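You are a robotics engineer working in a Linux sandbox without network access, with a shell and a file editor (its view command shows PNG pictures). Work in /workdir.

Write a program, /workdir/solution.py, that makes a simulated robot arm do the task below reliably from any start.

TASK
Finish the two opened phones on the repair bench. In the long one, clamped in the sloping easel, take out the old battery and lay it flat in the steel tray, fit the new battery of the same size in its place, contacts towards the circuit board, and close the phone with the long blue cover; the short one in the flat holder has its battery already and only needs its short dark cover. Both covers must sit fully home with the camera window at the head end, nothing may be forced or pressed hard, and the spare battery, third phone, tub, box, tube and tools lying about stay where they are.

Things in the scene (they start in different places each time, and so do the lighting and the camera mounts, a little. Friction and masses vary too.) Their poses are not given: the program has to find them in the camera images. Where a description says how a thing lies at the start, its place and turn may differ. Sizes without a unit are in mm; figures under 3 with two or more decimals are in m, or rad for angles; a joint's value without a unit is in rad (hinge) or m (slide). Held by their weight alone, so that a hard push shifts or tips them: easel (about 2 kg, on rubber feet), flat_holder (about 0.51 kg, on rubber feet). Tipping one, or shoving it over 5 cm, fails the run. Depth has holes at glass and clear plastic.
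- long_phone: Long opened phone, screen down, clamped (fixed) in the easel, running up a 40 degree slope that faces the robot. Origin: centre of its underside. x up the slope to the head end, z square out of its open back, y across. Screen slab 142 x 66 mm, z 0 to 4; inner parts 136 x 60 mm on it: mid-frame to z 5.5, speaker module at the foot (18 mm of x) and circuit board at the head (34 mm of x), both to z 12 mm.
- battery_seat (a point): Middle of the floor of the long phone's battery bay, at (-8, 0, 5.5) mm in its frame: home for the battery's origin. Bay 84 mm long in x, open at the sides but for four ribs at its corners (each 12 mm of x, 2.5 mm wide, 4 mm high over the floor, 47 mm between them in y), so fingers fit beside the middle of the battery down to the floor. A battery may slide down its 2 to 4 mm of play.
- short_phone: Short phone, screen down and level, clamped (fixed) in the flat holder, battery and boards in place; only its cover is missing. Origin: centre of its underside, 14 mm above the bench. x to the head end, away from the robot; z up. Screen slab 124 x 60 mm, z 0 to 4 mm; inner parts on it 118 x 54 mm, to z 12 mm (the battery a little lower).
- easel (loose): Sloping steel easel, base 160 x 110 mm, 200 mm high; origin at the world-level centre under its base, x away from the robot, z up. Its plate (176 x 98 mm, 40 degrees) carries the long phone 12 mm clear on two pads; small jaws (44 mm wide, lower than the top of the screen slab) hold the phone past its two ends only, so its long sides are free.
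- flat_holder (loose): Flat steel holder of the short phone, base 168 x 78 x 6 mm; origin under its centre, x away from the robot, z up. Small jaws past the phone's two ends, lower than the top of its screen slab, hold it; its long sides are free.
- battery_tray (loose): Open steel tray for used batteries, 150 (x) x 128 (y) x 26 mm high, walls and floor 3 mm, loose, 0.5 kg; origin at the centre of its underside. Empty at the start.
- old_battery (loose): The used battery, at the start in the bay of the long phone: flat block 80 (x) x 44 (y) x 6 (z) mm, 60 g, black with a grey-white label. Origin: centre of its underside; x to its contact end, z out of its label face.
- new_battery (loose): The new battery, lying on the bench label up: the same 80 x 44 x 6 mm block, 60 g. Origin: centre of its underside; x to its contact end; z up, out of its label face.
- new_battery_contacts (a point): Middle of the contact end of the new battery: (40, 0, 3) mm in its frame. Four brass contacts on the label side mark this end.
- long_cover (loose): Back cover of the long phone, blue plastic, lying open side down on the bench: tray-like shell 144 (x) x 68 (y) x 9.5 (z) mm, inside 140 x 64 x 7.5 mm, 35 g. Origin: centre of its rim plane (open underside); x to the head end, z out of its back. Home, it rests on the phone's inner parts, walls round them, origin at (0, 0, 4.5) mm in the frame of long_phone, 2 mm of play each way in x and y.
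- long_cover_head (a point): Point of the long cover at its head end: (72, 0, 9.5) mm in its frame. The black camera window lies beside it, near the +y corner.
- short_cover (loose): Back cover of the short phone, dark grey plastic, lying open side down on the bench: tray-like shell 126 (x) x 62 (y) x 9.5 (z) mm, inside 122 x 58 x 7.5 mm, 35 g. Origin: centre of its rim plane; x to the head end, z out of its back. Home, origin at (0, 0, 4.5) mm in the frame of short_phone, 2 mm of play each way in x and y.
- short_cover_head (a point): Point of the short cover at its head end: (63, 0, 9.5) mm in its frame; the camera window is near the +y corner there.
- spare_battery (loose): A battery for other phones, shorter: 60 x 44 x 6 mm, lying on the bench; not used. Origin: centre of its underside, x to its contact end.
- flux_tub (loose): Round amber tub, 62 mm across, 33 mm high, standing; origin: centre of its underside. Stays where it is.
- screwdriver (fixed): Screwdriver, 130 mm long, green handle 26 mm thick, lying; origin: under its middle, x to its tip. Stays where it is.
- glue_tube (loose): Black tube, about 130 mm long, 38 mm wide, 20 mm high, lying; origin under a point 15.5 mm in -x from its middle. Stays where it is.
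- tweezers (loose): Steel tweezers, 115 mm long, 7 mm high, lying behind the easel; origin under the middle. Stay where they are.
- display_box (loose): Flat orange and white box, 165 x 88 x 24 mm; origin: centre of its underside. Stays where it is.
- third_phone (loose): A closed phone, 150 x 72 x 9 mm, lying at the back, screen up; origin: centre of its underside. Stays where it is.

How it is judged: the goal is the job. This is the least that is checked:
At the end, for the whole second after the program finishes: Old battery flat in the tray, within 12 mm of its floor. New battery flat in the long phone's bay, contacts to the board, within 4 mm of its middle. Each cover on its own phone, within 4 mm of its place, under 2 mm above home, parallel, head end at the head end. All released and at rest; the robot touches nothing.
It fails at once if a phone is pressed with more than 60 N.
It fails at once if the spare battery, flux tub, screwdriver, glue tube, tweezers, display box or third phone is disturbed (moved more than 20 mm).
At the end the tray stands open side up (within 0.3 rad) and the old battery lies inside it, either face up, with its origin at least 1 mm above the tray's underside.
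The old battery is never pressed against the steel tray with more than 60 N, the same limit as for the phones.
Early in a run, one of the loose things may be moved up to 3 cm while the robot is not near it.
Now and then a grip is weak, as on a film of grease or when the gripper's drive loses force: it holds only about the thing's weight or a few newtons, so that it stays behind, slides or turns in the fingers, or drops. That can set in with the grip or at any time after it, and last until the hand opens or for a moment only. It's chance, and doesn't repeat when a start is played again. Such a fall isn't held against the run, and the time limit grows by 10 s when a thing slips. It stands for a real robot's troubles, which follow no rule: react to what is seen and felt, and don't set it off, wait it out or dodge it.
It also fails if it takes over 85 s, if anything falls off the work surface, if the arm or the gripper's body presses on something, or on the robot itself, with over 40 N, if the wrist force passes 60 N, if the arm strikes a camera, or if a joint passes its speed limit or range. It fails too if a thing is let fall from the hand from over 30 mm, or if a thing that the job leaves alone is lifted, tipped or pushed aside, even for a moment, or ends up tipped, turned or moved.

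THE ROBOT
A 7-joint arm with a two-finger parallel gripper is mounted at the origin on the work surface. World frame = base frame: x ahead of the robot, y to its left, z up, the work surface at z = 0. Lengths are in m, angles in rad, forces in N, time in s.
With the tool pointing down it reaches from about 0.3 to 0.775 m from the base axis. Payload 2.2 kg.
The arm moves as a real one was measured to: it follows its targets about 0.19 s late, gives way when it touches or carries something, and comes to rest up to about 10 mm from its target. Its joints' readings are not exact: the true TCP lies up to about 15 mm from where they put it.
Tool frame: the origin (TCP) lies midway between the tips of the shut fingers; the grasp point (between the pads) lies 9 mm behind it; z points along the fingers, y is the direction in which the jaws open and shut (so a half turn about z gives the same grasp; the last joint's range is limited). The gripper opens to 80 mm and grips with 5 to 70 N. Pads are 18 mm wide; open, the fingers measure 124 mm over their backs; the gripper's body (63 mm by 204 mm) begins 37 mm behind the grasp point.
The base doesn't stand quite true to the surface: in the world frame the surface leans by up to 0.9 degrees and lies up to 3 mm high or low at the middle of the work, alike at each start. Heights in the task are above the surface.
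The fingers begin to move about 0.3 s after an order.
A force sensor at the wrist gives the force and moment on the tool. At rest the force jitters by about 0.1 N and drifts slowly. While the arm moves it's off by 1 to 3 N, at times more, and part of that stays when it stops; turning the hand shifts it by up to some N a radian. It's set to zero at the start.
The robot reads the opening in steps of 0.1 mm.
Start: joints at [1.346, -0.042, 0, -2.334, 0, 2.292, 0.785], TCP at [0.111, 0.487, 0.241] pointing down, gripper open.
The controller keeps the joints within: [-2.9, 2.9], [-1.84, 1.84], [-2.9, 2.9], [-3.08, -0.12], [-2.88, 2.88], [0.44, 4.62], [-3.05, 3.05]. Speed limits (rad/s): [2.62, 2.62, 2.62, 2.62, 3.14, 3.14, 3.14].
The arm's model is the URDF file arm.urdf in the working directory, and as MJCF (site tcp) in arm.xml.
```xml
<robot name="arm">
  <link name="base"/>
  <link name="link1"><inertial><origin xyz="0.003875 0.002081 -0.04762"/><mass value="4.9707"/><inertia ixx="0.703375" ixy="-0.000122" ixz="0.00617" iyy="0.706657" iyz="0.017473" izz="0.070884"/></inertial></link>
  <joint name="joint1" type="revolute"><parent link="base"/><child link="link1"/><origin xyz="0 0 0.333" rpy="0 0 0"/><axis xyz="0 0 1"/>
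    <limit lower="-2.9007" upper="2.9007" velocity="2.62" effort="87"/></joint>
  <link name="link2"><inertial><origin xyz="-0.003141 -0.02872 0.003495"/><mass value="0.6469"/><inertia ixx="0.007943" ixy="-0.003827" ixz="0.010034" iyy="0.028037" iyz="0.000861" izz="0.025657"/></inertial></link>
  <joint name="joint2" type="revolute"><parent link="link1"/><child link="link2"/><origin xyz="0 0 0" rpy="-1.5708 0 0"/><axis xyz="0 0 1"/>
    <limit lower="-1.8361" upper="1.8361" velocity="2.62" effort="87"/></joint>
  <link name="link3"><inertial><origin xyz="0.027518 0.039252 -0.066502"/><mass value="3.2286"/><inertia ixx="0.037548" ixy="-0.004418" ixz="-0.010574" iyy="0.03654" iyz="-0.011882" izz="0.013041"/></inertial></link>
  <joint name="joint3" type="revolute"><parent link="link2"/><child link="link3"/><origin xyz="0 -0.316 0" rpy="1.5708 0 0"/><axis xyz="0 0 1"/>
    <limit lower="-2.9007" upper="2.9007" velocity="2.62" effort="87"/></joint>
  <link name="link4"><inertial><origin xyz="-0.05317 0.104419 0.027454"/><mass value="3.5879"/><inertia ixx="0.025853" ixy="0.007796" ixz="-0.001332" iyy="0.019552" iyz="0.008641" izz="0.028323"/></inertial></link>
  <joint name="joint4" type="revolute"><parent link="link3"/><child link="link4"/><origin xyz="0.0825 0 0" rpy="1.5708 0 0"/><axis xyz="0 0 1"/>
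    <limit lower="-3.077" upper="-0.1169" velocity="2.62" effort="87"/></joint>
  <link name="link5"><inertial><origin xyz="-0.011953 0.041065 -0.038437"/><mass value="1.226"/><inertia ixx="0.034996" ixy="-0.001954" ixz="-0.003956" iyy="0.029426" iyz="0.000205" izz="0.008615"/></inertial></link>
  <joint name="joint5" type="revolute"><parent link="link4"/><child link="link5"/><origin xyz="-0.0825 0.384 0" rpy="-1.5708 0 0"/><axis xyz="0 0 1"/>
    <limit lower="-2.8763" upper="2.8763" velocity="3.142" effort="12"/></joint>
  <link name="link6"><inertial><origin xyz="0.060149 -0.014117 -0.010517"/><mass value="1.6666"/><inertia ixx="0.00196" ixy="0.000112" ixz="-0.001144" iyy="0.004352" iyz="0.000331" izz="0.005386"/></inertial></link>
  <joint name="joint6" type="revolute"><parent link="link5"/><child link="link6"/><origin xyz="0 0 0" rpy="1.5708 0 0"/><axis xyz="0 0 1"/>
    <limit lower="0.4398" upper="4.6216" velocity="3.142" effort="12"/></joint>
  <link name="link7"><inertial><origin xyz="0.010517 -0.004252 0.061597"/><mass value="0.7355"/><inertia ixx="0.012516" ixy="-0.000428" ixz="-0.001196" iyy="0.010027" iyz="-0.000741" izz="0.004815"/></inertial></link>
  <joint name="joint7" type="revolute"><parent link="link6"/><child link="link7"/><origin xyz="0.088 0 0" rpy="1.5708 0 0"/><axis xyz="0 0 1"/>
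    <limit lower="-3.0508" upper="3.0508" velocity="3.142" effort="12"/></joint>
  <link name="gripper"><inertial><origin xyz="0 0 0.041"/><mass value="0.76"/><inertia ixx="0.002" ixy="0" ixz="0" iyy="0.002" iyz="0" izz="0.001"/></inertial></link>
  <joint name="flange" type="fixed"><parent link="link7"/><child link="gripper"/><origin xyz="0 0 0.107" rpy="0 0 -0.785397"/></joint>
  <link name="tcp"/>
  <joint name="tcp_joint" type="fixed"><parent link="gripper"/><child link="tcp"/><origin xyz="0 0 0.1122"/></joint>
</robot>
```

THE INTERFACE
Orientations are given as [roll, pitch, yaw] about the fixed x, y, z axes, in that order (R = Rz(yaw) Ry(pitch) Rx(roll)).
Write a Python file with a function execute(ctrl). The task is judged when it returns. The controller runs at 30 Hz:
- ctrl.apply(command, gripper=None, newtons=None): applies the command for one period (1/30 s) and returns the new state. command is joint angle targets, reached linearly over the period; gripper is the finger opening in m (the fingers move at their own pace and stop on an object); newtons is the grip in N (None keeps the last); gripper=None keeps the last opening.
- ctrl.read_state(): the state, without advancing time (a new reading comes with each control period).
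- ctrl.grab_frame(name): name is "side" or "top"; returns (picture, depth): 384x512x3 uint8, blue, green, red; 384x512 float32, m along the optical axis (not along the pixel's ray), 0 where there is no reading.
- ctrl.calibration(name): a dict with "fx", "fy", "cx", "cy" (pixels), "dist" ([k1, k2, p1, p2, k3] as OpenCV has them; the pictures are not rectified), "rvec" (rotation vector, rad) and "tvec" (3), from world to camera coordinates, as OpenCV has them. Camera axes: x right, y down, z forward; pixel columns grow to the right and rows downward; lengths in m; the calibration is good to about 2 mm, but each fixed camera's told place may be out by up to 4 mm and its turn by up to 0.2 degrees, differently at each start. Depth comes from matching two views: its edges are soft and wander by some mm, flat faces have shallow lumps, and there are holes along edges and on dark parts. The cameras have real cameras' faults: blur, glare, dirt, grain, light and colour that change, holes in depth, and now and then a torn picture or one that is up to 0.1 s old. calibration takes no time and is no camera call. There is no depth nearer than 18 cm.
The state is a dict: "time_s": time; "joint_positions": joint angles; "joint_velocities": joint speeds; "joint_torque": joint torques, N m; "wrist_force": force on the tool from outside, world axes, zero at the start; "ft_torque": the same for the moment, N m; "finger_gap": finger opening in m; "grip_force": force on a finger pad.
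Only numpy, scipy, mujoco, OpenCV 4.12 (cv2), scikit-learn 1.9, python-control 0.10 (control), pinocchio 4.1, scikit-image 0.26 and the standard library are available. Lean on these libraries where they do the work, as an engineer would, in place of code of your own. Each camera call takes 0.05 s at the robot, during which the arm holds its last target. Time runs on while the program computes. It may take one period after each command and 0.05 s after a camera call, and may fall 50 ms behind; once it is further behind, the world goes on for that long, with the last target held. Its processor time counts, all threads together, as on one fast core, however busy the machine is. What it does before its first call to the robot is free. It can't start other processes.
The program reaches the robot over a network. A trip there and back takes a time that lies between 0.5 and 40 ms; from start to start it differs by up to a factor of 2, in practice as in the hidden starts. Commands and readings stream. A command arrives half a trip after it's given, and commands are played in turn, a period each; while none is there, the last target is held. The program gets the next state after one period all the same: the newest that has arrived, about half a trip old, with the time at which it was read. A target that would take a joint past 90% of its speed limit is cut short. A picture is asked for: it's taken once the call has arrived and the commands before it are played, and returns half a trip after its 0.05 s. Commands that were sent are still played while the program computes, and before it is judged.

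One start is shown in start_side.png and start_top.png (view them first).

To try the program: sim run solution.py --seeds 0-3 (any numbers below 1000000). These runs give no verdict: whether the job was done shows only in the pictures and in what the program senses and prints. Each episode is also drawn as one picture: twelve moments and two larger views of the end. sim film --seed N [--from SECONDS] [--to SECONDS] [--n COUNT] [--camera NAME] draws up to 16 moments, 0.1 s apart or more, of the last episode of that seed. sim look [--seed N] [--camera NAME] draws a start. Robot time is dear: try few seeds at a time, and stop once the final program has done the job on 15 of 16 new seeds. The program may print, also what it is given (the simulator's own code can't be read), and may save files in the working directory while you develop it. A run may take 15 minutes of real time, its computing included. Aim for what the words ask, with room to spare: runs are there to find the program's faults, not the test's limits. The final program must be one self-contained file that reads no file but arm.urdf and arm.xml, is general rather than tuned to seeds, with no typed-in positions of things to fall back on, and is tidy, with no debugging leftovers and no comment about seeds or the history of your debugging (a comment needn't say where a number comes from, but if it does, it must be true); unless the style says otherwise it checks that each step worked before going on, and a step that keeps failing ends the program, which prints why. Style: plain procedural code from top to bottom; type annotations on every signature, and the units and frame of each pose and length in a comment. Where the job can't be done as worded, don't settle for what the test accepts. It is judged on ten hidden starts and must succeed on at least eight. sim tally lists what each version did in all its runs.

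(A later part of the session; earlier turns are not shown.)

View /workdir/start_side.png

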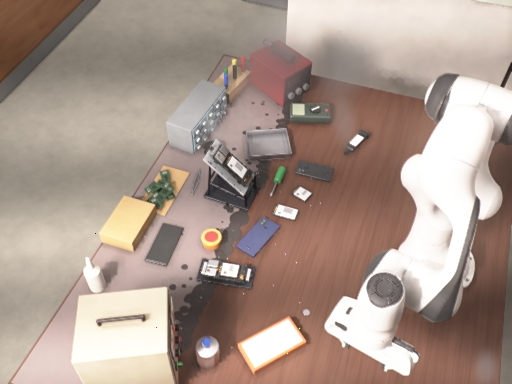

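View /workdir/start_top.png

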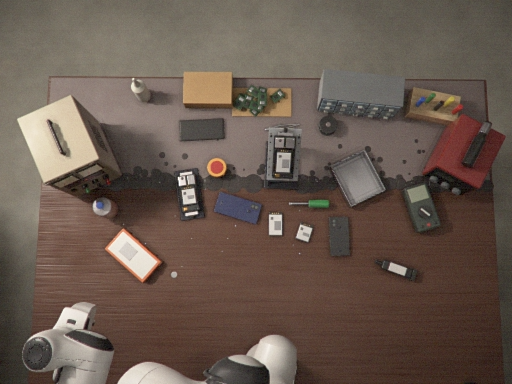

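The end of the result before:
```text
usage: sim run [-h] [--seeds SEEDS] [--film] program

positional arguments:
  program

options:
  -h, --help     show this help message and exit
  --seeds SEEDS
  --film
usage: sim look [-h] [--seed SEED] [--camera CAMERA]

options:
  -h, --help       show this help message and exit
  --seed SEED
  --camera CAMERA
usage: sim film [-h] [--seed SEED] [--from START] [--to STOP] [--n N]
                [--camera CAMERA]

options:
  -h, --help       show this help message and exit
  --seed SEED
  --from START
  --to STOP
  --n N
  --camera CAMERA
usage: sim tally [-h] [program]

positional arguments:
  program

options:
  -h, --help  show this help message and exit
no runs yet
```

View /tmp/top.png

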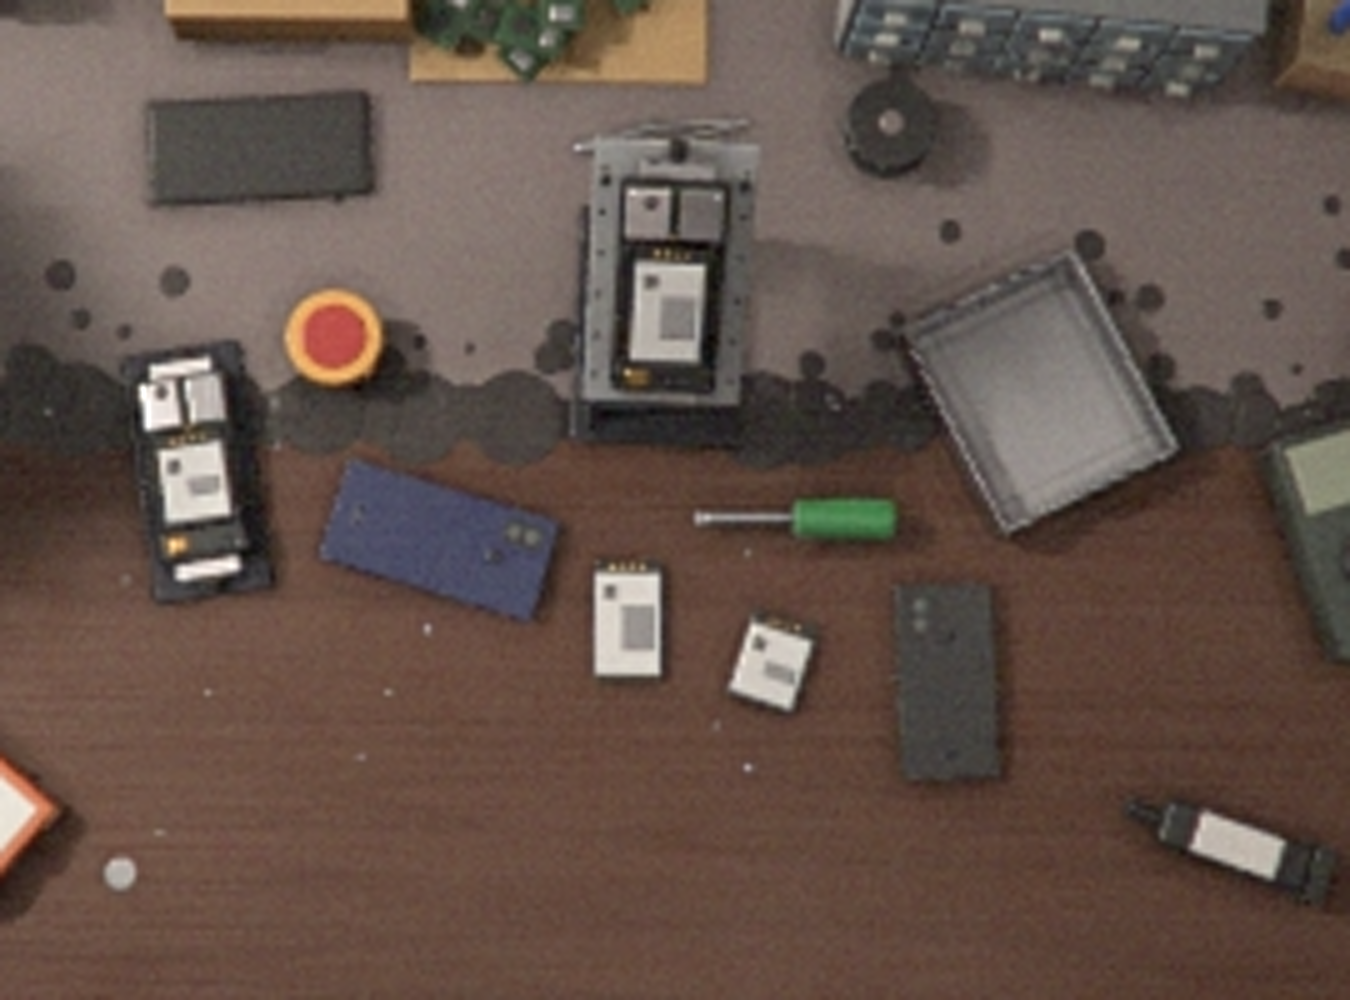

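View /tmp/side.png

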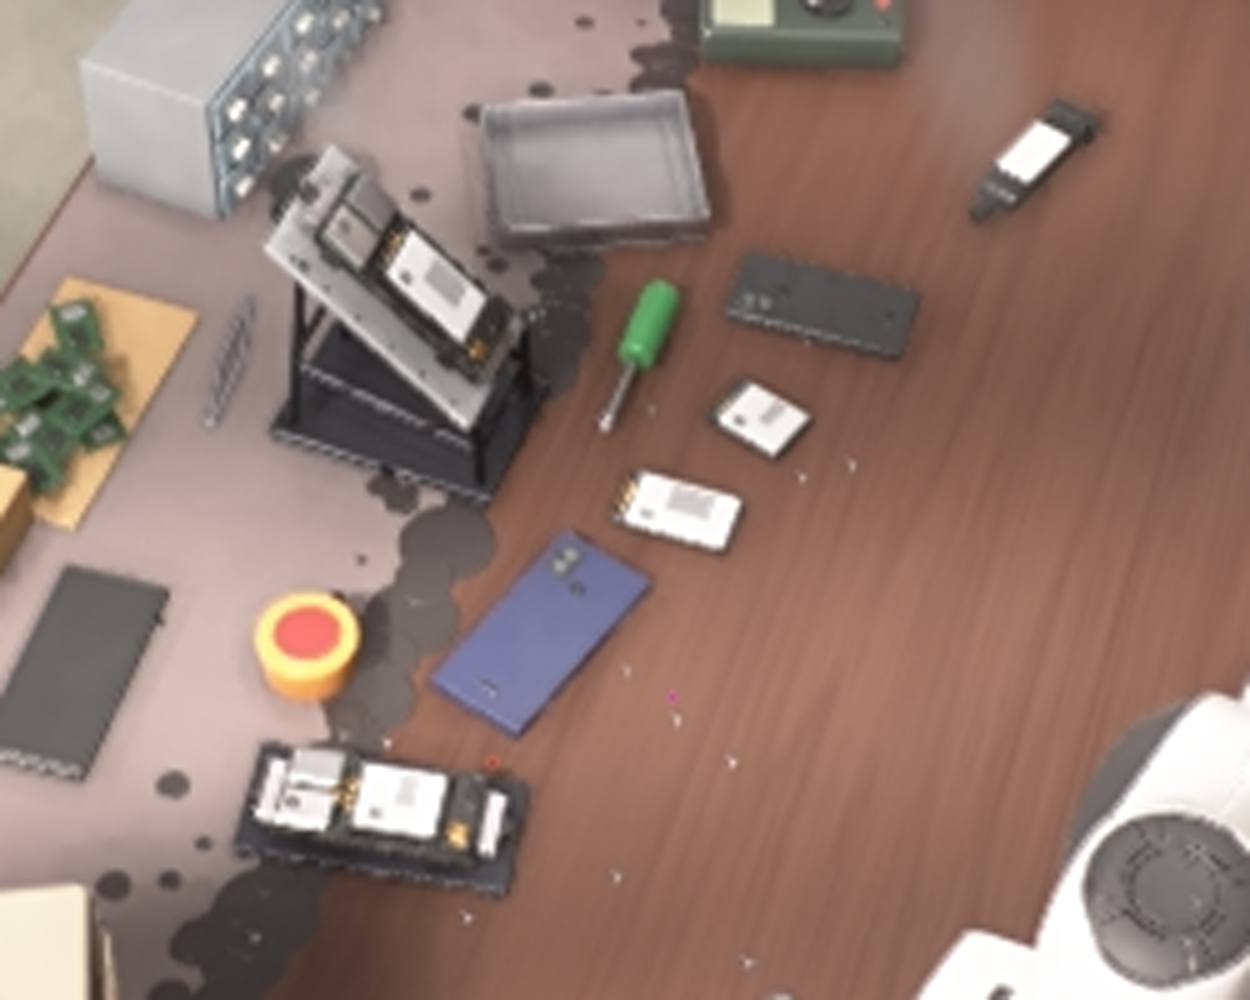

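```bash
cd /workdir; mkdir -p data dev; cat > dev/rec.py <<'E'
import numpy as np, pickle, time, os
def execute(ctrl):
    d={'cal':{n:ctrl.calibration(n) for n in ('top','side')},'top':[],'side':[],'t':[]}
    for i in range(6):
        for n in ('top','side'):
            d[n].append(ctrl.grab_frame(n)); d['t'].append(ctrl.read_state()['time_s'])
    d['s']=ctrl.read_state()
    k=len([f for f in os.listdir('/workdir/data') if f.startswith('rec')])
    name='/workdir/data/rec_%08.5f.pkl'%abs(d['cal']['top']['tvec'][0]*10)
    pickle.dump(d,open(name,'wb'))
    print(name,d['cal'],d['s'],d['t'])
E
time sim run dev/rec.py --seeds 0-1; sim look --seed 2; ls pics data
```

```text
seed 0: ran (2.1 s)
  peaks (forces smoothed over 0.04 s; joint_speed as a share of its limit): {'wrist_N': 0.03, 'joint_speed': 0.0}
  printed:
    /workdir/data/rec_00.24496.pkl {'top': {'fx': 486.72, 'fy': 486.72, 'cx': 260.4066666666667, 'cy': 207.5, 'dist': array([-0.0055,  0.    ,  0.    ,  0.    ,  0.    ]), 'rvec': array([ 2.12821116, -2.14142831,  0.17100961]), 'tvec': array([0.02449595, 0.50632372, 1.50031518])}, 'side': {'fx': 565.84, 'fy': 565.84, 'cx': 263.1, 'cy': 198.62, 'dist': array([0.0956, 0.    , 0.    , 0.    , 0.    ]), 'rvec': array([ 0.45393885, -2.82448972,  1.01119484]), 'tvec': array([0.47836062, 0.16859926, 1.73628452])}} {'time_s': 0.7917, 'joint_positions': array([ 1.34568380e+00, -4.27615568e-02,  9.27461477e-05, -2.33374492e+00,
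            3.12001623e-07,  2.29260221e+00,  7.85402173e-01]), 'joint_velocities': array([-0.00010431, -0.00136891,  0.00133018,  0.00118971, -0.00080168,
           -0.00055123, -0.00026159]), 'joint_torque': array([ 3.15776042e-01, -2.67551022e+01,  2.74485774e-01,  2.04769546e+01,
            4.52123871e-01,  2.19222362e+00, -9.36762933e-03]), 'wrist_force': array([ 0.02868452, -0.00050179,  0.00060834]), 'ft_torque': array([-0.00019564,  0.00773842,  0.00802274]), 'grip_force': 0.0, 'finger_gap': 0.080556} [0.0583, 0.125, 0.1917, 0.2583, 0.325, 0.3917, 0.4583, 0.525, 0.5917, 0.6583, 0.725, 0.7917]
seed 1: ran (2.15 s)
  peaks (forces smoothed over 0.04 s; joint_speed as a share of its limit): {'wrist_N': 0.03, 'joint_speed': 0.0}
  printed:
    /workdir/data/rec_00.45343.pkl {'top': {'fx': 486.72, 'fy': 486.72, 'cx': 260.4066666666667, 'cy': 207.5, 'dist': array([-0.0055,  0.    ,  0.    ,  0.    ,  0.    ]), 'rvec': array([ 2.10755836, -2.1516162 ,  0.17351091]), 'tvec': array([0.04534331, 0.50398543, 1.52169932])}, 'side': {'fx': 565.84, 'fy': 565.84, 'cx': 263.1, 'cy': 198.62, 'dist': array([0.0956, 0.    , 0.    , 0.    , 0.    ]), 'rvec': array([ 0.39025585, -2.82526452,  0.99858963]), 'tvec': array([0.48594815, 0.13894581, 1.75755782])}} {'time_s': 0.8417, 'joint_positions': array([ 1.34568285e+00, -4.27548251e-02,  9.13543325e-05, -2.33374551e+00,
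           -3.58744009e-06,  2.29260630e+00,  7.85400386e-01]), 'joint_velocities': array([-1.00688505e-03, -2.77077888e-04,  1.02807050e-03, -9.34483082e-04,
            8.46705715e-04,  3.87227850e-06, -6.87916837e-04]), 'joint_torque': array([ 3.18585774e-01, -2.67506348e+01,  2.60837880e-01,  2.04653091e+01,
            4.53118218e-01,  2.19968841e+00,  9.36701659e-05]), 'wrist_force': array([0.07518332, 0.0226632 , 0.07589972]), 'ft_torque': array([-0.00944644, -0.00371313, -0.00160908]), 'grip_force': 0.0, 'finger_gap': 0.080556} [0.0583, 0.1333, 0.2, 0.275, 0.3417, 0.4167, 0.4833, 0.5583, 0.625, 0.7, 0.7667, 0.8417]
2 run
picture: /workdir/pics/look_1.png
data:
rec_00.24496.pkl
rec_00.45343.pkl

pics:
look_1.png

real	0m6.468s
user	0m0.031s
sys	0m0.000s
```

```bash
cd /workdir; sed -i 's/print(name.*/print(name)/' dev/rec.py; sim run dev/rec.py --seeds 2-11 | grep rec_ ; cat > dev/common.py <<'E'
import numpy as np, cv2, pickle, glob, os
def recs():
    return [pickle.load(open(f,'rb')) for f in sorted(glob.glob('/workdir/data/rec_*.pkl'),key=os.path.getmtime)]
def proj(c,P):
    P=np.asarray(P,float); s=P.shape[:-1]
    R=cv2.Rodrigues(np.asarray(c['rvec']))[0]; X=P.reshape(-1,3)@R.T+c['tvec']
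    x=X[:,:2]/X[:,2:]; x=x*(1+c['dist'][0]*(x**2).sum(1,keepdims=True))
    return (x*[c['fx'],c['fy']]+[c['cx'],c['cy']]).reshape(*s,2)
def cloud(c,D):
    v,u=np.mgrid[:384,:512]; K=np.array([[c['fx'],0,c['cx']],[0,c['fy'],c['cy']],[0,0,1]])
    x=cv2.undistortPoints(np.stack([u,v],-1).reshape(-1,1,2).astype(float),K,c['dist']).reshape(384,512,2)
    X=np.dstack([x,np.ones((384,512))])*D[...,None]; R=cv2.Rodrigues(np.asarray(c['rvec']))[0]
    return (X-c['tvec'])@R
def ortho(c,img,z=0.,res=0.001,x0=.2,x1=.85,y0=-.5,y1=.5,interp=cv2.INTER_CUBIC):
    xs=np.arange(x1,x0,-res); ys=np.arange(y1,y0,-res)
    P=np.stack(np.broadcast_arrays(xs[:,None],ys[None],z),-1); uv=proj(c,P).astype(np.float32)
    return cv2.remap(img,uv[...,0],uv[...,1],interp)
def avg(d,n):
    I=np.mean([f[0] for f in d[n]],0).astype(np.float32); D=np.array([f[1] for f in d[n]]); m=(D>0).sum(0)
    return I, np.where(m>0,D.sum(0)/np.maximum(m,1),0).astype(np.float32)
E
cd dev; python -c "
from common import *
R=recs(); ims=[]
for d in R:
    I,D=avg(d,'top'); ims.append(ortho(d['cal']['top'],I,res=.0016))
    for n in ('top','side'):
        c=d['cal'][n]; print(n,(-cv2.Rodrigues(c['rvec'])[0].T@c['tvec']).round(3),end=' ')
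    print()
cv2.imwrite('/tmp/a.png',np.vstack([np.hstack(ims[i:i+3]) for i in range(0,12,3)]))
"
```

View /tmp/a.png

```text
    /workdir/data/rec_00.13527.pkl
    /workdir/data/rec_00.37184.pkl
    /workdir/data/rec_00.33822.pkl
    /workdir/data/rec_00.31339.pkl
    /workdir/data/rec_00.12622.pkl
    /workdir/data/rec_00.31791.pkl
    /workdir/data/rec_00.02360.pkl
    /workdir/data/rec_00.40941.pkl
    /workdir/data/rec_00.05671.pkl
    /workdir/data/rec_00.46999.pkl
top [0.241 0.027 1.585] side [0.149 1.087 1.463] 
top [0.256 0.017 1.563] side [0.149 1.073 1.449] 
top [0.25  0.045 1.589] side [0.144 1.09  1.484] 
top [0.264 0.028 1.59 ] side [0.129 1.095 1.449] 
top [0.25  0.039 1.577] side [0.133 1.084 1.467] 
top [0.241 0.014 1.589] side [0.164 1.061 1.478] 
top [0.278 0.013 1.578] side [0.15  1.071 1.461] 
top [0.238 0.018 1.569] side [0.131 1.067 1.468] 
top [0.272 0.037 1.58 ] side [0.164 1.075 1.486] 
top [0.249 0.026 1.589] side [0.162 1.088 1.472] 
top [0.276 0.019 1.595] side [0.166 1.09  1.487] 
top [0.248 0.019 1.595] side [0.155 1.07  1.489] 
[ WARN:0@0.426] global loadsave.cpp:1063 imwrite_ Unsupported depth image for selected encoder is fallbacked to CV_8U.
```

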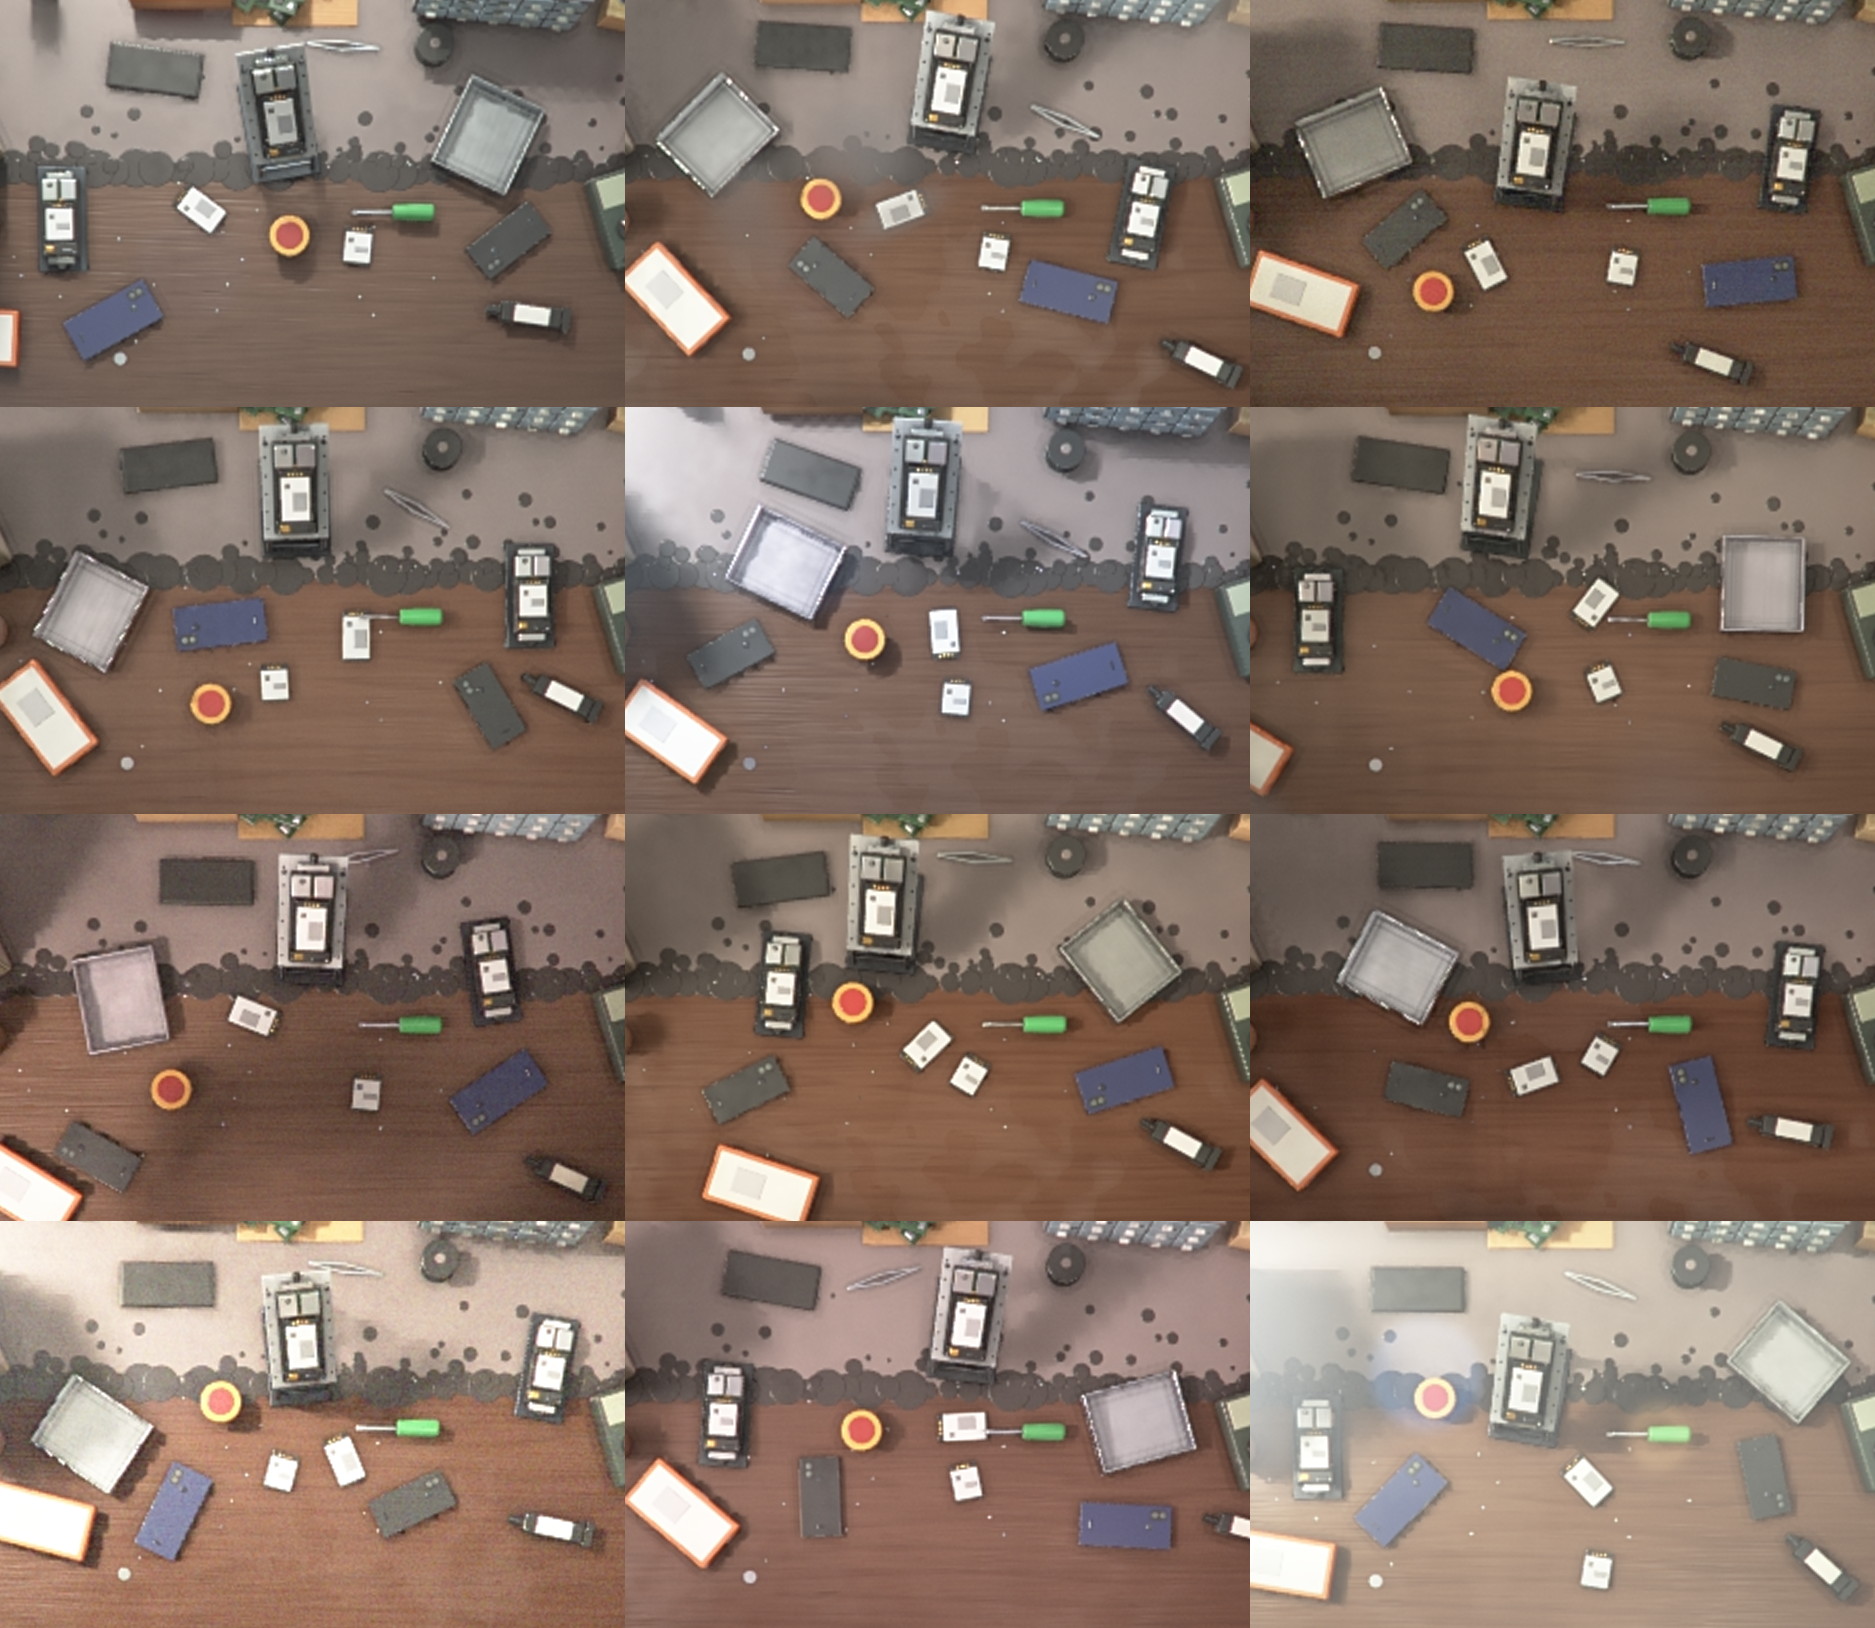

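```bash
cd /workdir/dev; python -c "
from common import *
R=recs(); ims=[]
for k in (0,3,11):
  d=R[k]; row=[]
  for n in ('top','side'):
    c=d['cal'][n];I,D=avg(d,n); P=cloud(c,D); Z=P[...,2].astype(np.float32); 
    v=cv2.applyColorMap(np.clip((Z+.01)/.045*255,0,255).astype(np.uint8),cv2.COLORMAP_TURBO); v[D==0]=0
    row.append(ortho(c,v,res=.0011,interp=cv2.INTER_NEAREST))
    D1=np.array([f[1] for f in d[n]]); ok=(D1>0).all(0); print(k,n,np.median(D1.std(0)[ok]))
  ims.append(np.hstack(row))
cv2.imwrite('/tmp/a.png',np.vstack(ims))
ims=[]
for d in R:
    I,D=avg(d,'side'); ims.append(ortho(d['cal']['side'],I,res=.0016))
cv2.imwrite('/tmp/b.png',np.vstack([np.hstack(ims[i:i+3]) for i in range(0,12,3)]).clip(0,255).astype(np.uint8))
"
```

View /tmp/a.png

View /tmp/b.png

```text
0 top 0.004120507
0 side 0.005171157
3 top 0.0040077604
3 side 0.00530846
11 top 0.0041546817
11 side 0.0051505016
```

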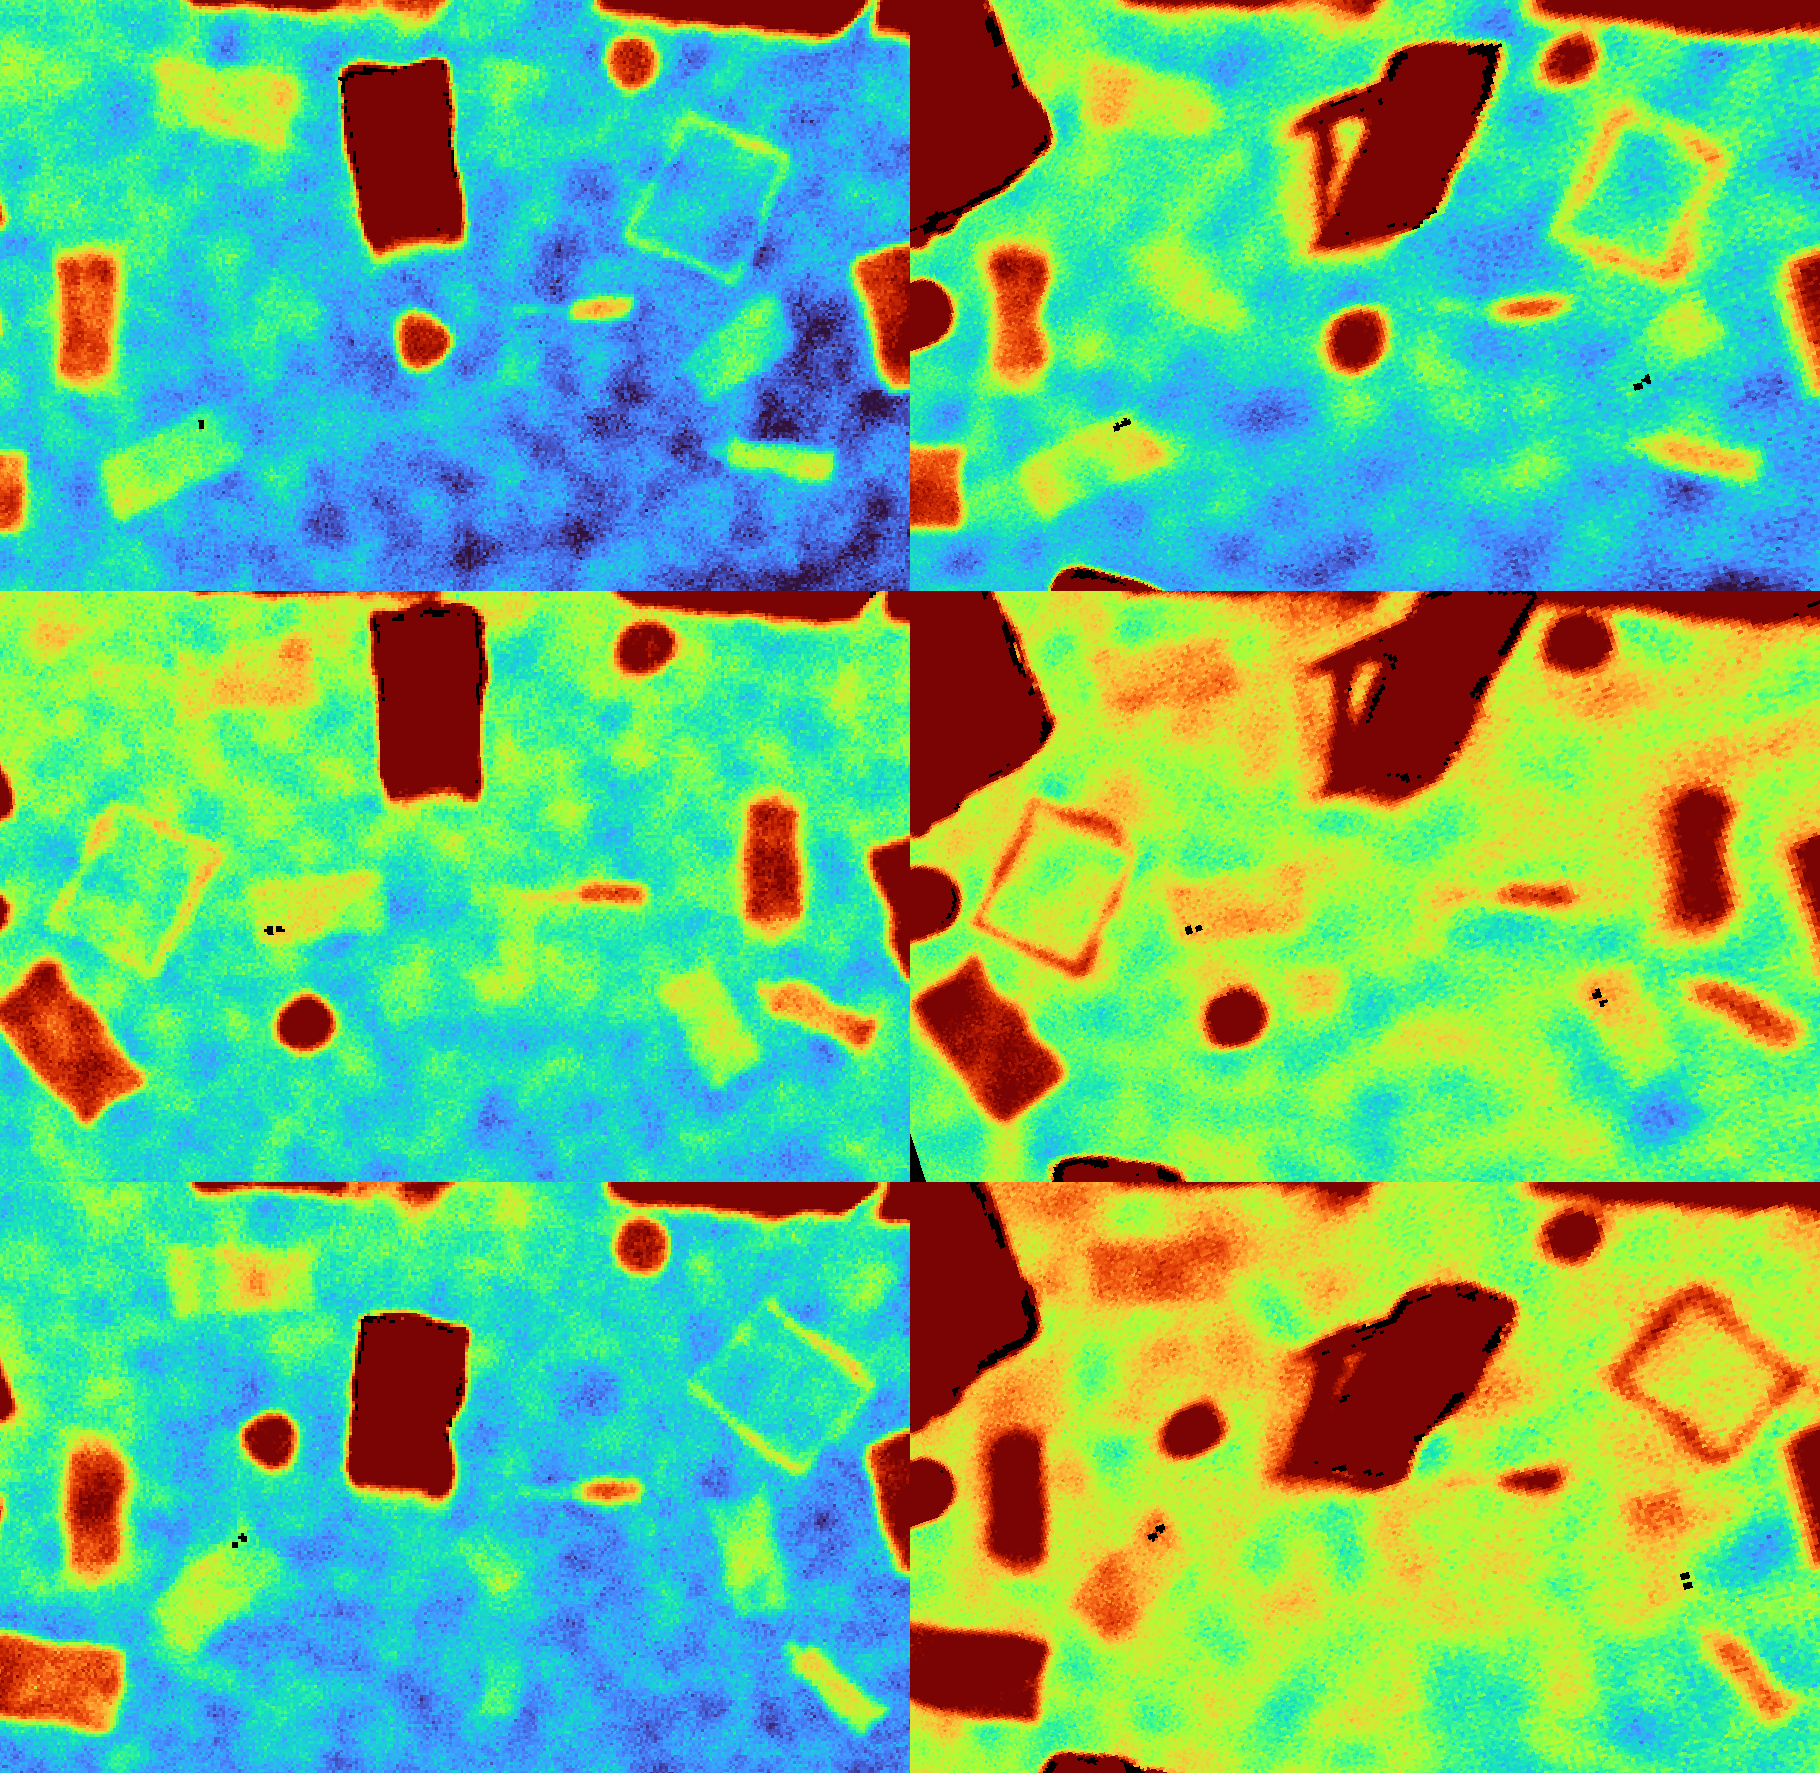

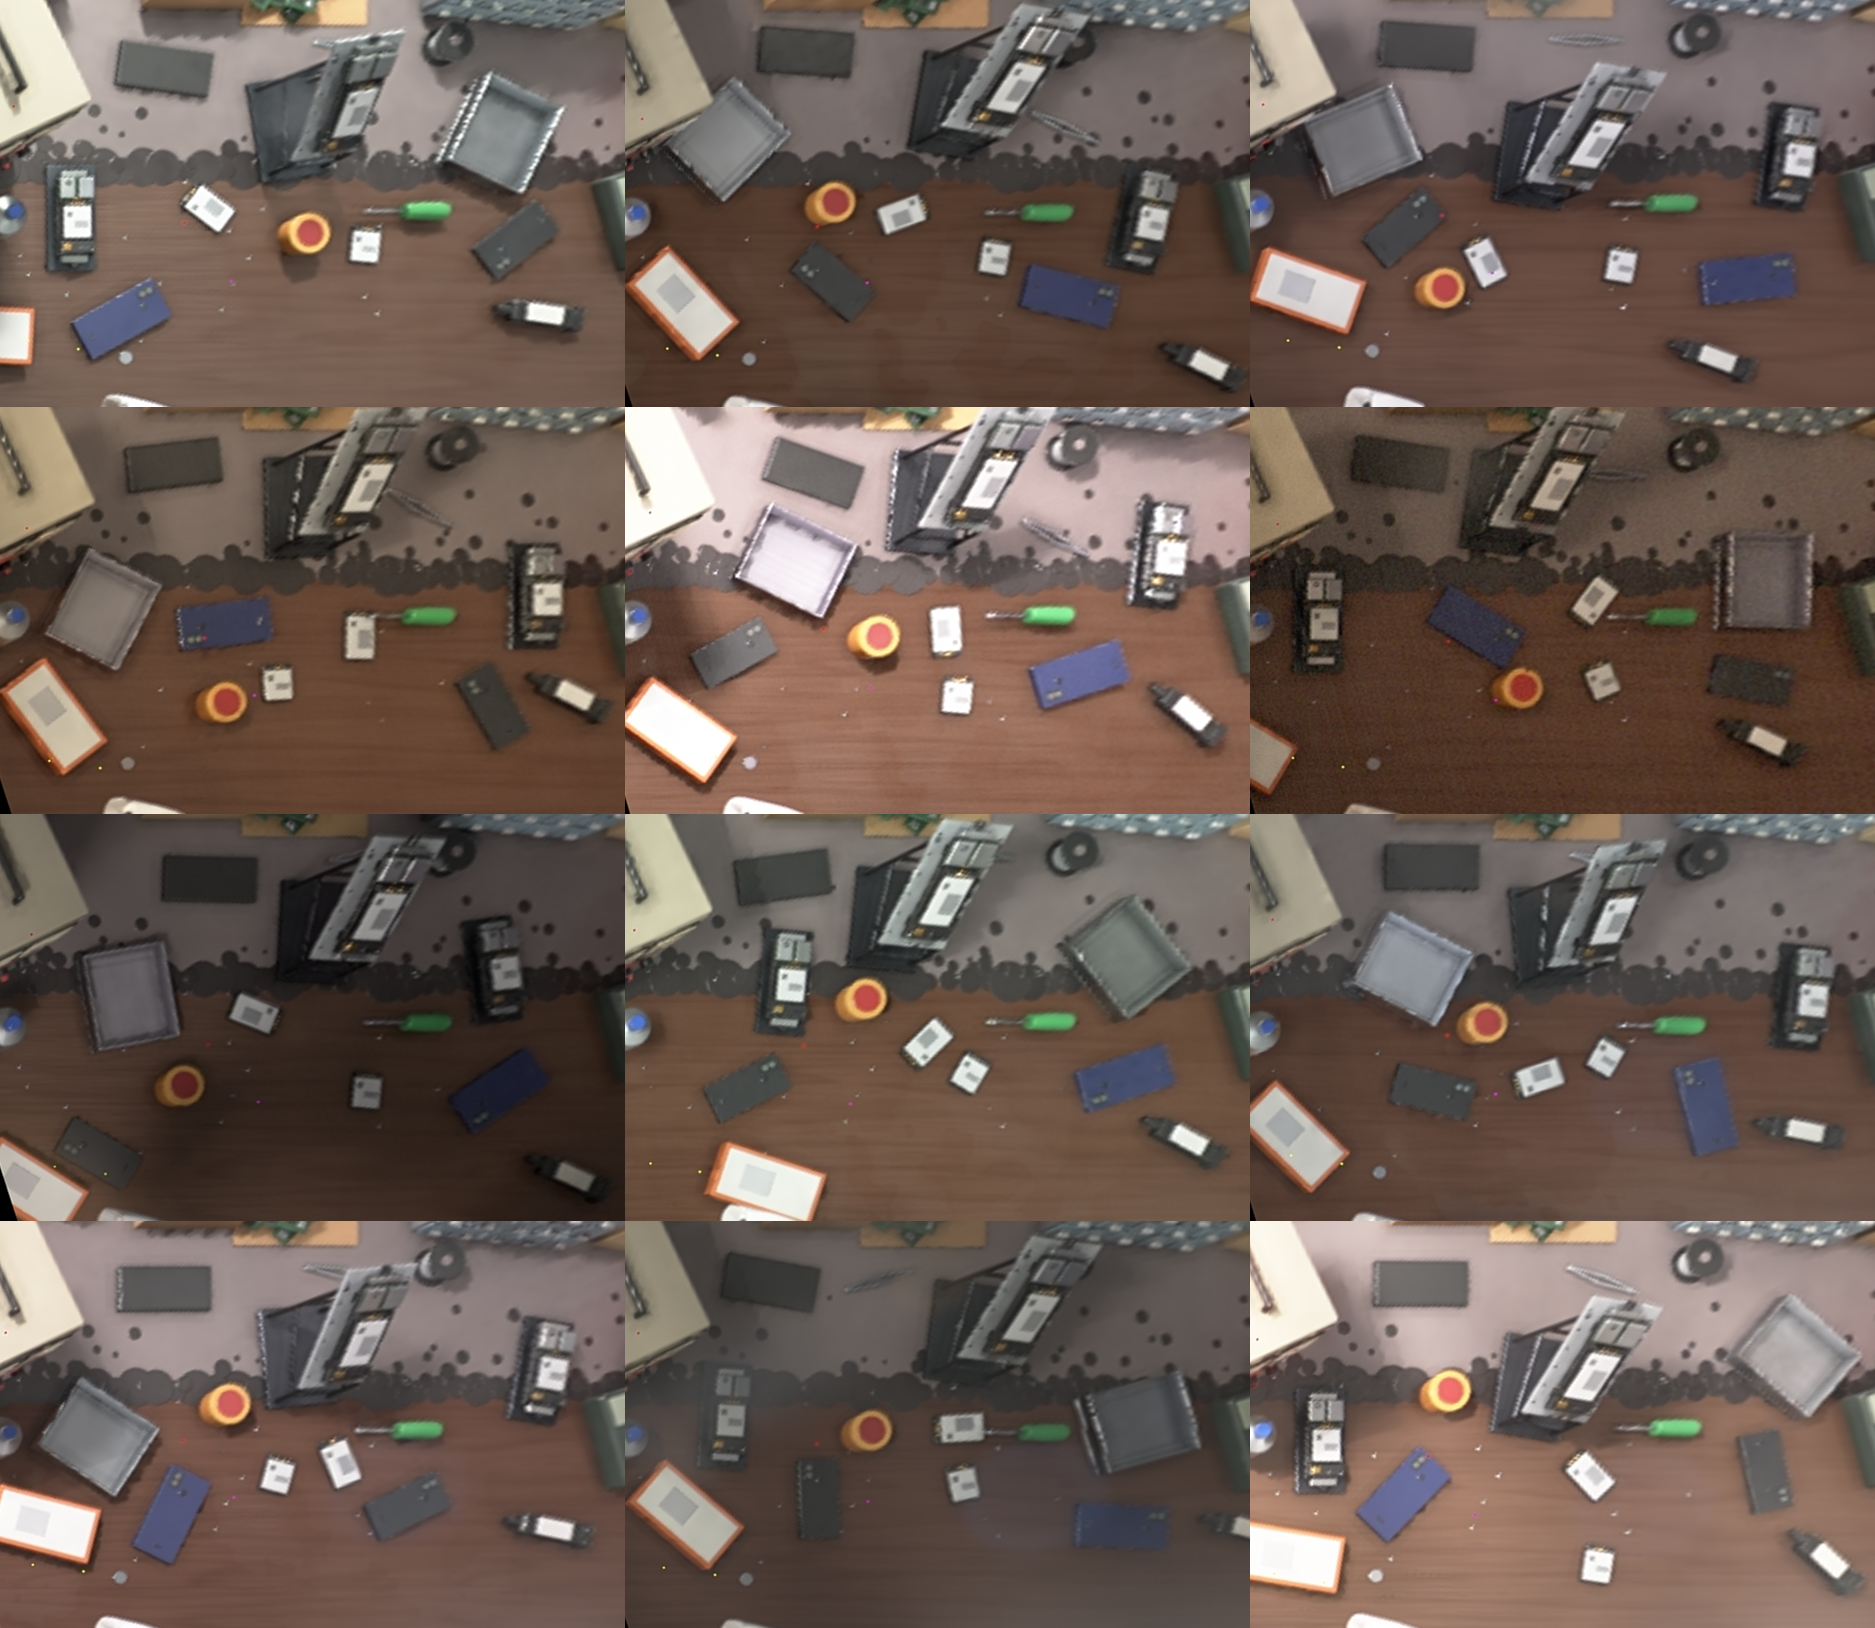

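```bash
cd /workdir/dev; python -c "
from common import *
R=recs()
for k,d in enumerate(R):
  for n in ('top','side'):
    c=d['cal'][n];I,D=avg(d,n); P=cloud(c,D); m=(D>0)&(P[...,0]>.22)&(P[...,0]<.75)&(abs(P[...,1])<.5)&(abs(P[...,2])<.04)
    X=P[m]; w=np.ones(len(X),bool); A=np.c_[X[:,0]-.5,X[:,1],np.ones(len(X))]
    for i in range(6):
        s=np.linalg.lstsq(A[w],X[w,2],rcond=None)[0]; w=abs(X[:,2]-A@s)<.004
    print(k,n,(s*1000).round(1),end='   ')
  print()
d=R[3]; o=[]
for n in ('top','side'):
    c=d['cal'][n]; I,D=avg(d,n); row=[]
    for p in ([.68,.03,.14],[.545,-.345,.02],[.5,.15,.01],[.37,-.28,.01]):
        u,v=proj(c,p).astype(int); row.append(cv2.resize(I[v-38:v+38,u-38:u+38],None,fx=6,fy=6,interpolation=cv2.INTER_CUBIC))
    o.append(np.hstack(row))
cv2.imwrite('/tmp/a.png',((np.vstack(o).clip(0,255)/255)**.75*255).astype(np.uint8))
"
```

View /tmp/a.png

```text
0 top [12.3  7.2  1.1]   0 side [16.1  3.3  5.3]   
1 top [13.2  6.7 -1.2]   1 side [16.   5.9 -5.6]   
2 top [16.1  4.9  2.8]   2 side [23.9  7.  -4.5]   
3 top [12.1  2.6  7.2]   3 side [17.   0.6 13.1]   
4 top [14.5  4.7 -6.8]   4 side [19.6  6.9 -3.8]   
5 top [14.2  4.1 -6.8]   5 side [14.4  4.1 -2.4]   
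6 top [12.3  1.7  8.3]   6 side [17.8  3.2 -1.7]   
7 top [16.6  5.6 -0.9]   7 side [17.2  2.   3.6]   
8 top [12.3  5.4  2.9]   8 side [16.1  2.1 10.9]   
9 top [13.5  6.1 -2.8]   9 side [13.6  6.5 -7.1]   
10 top [11.8  6.1 -2.3]   10 side [11.6  9.   3.8]   
11 top [11.2  4.5  3. ]   11 side [15.9  5.1 15. ]
```

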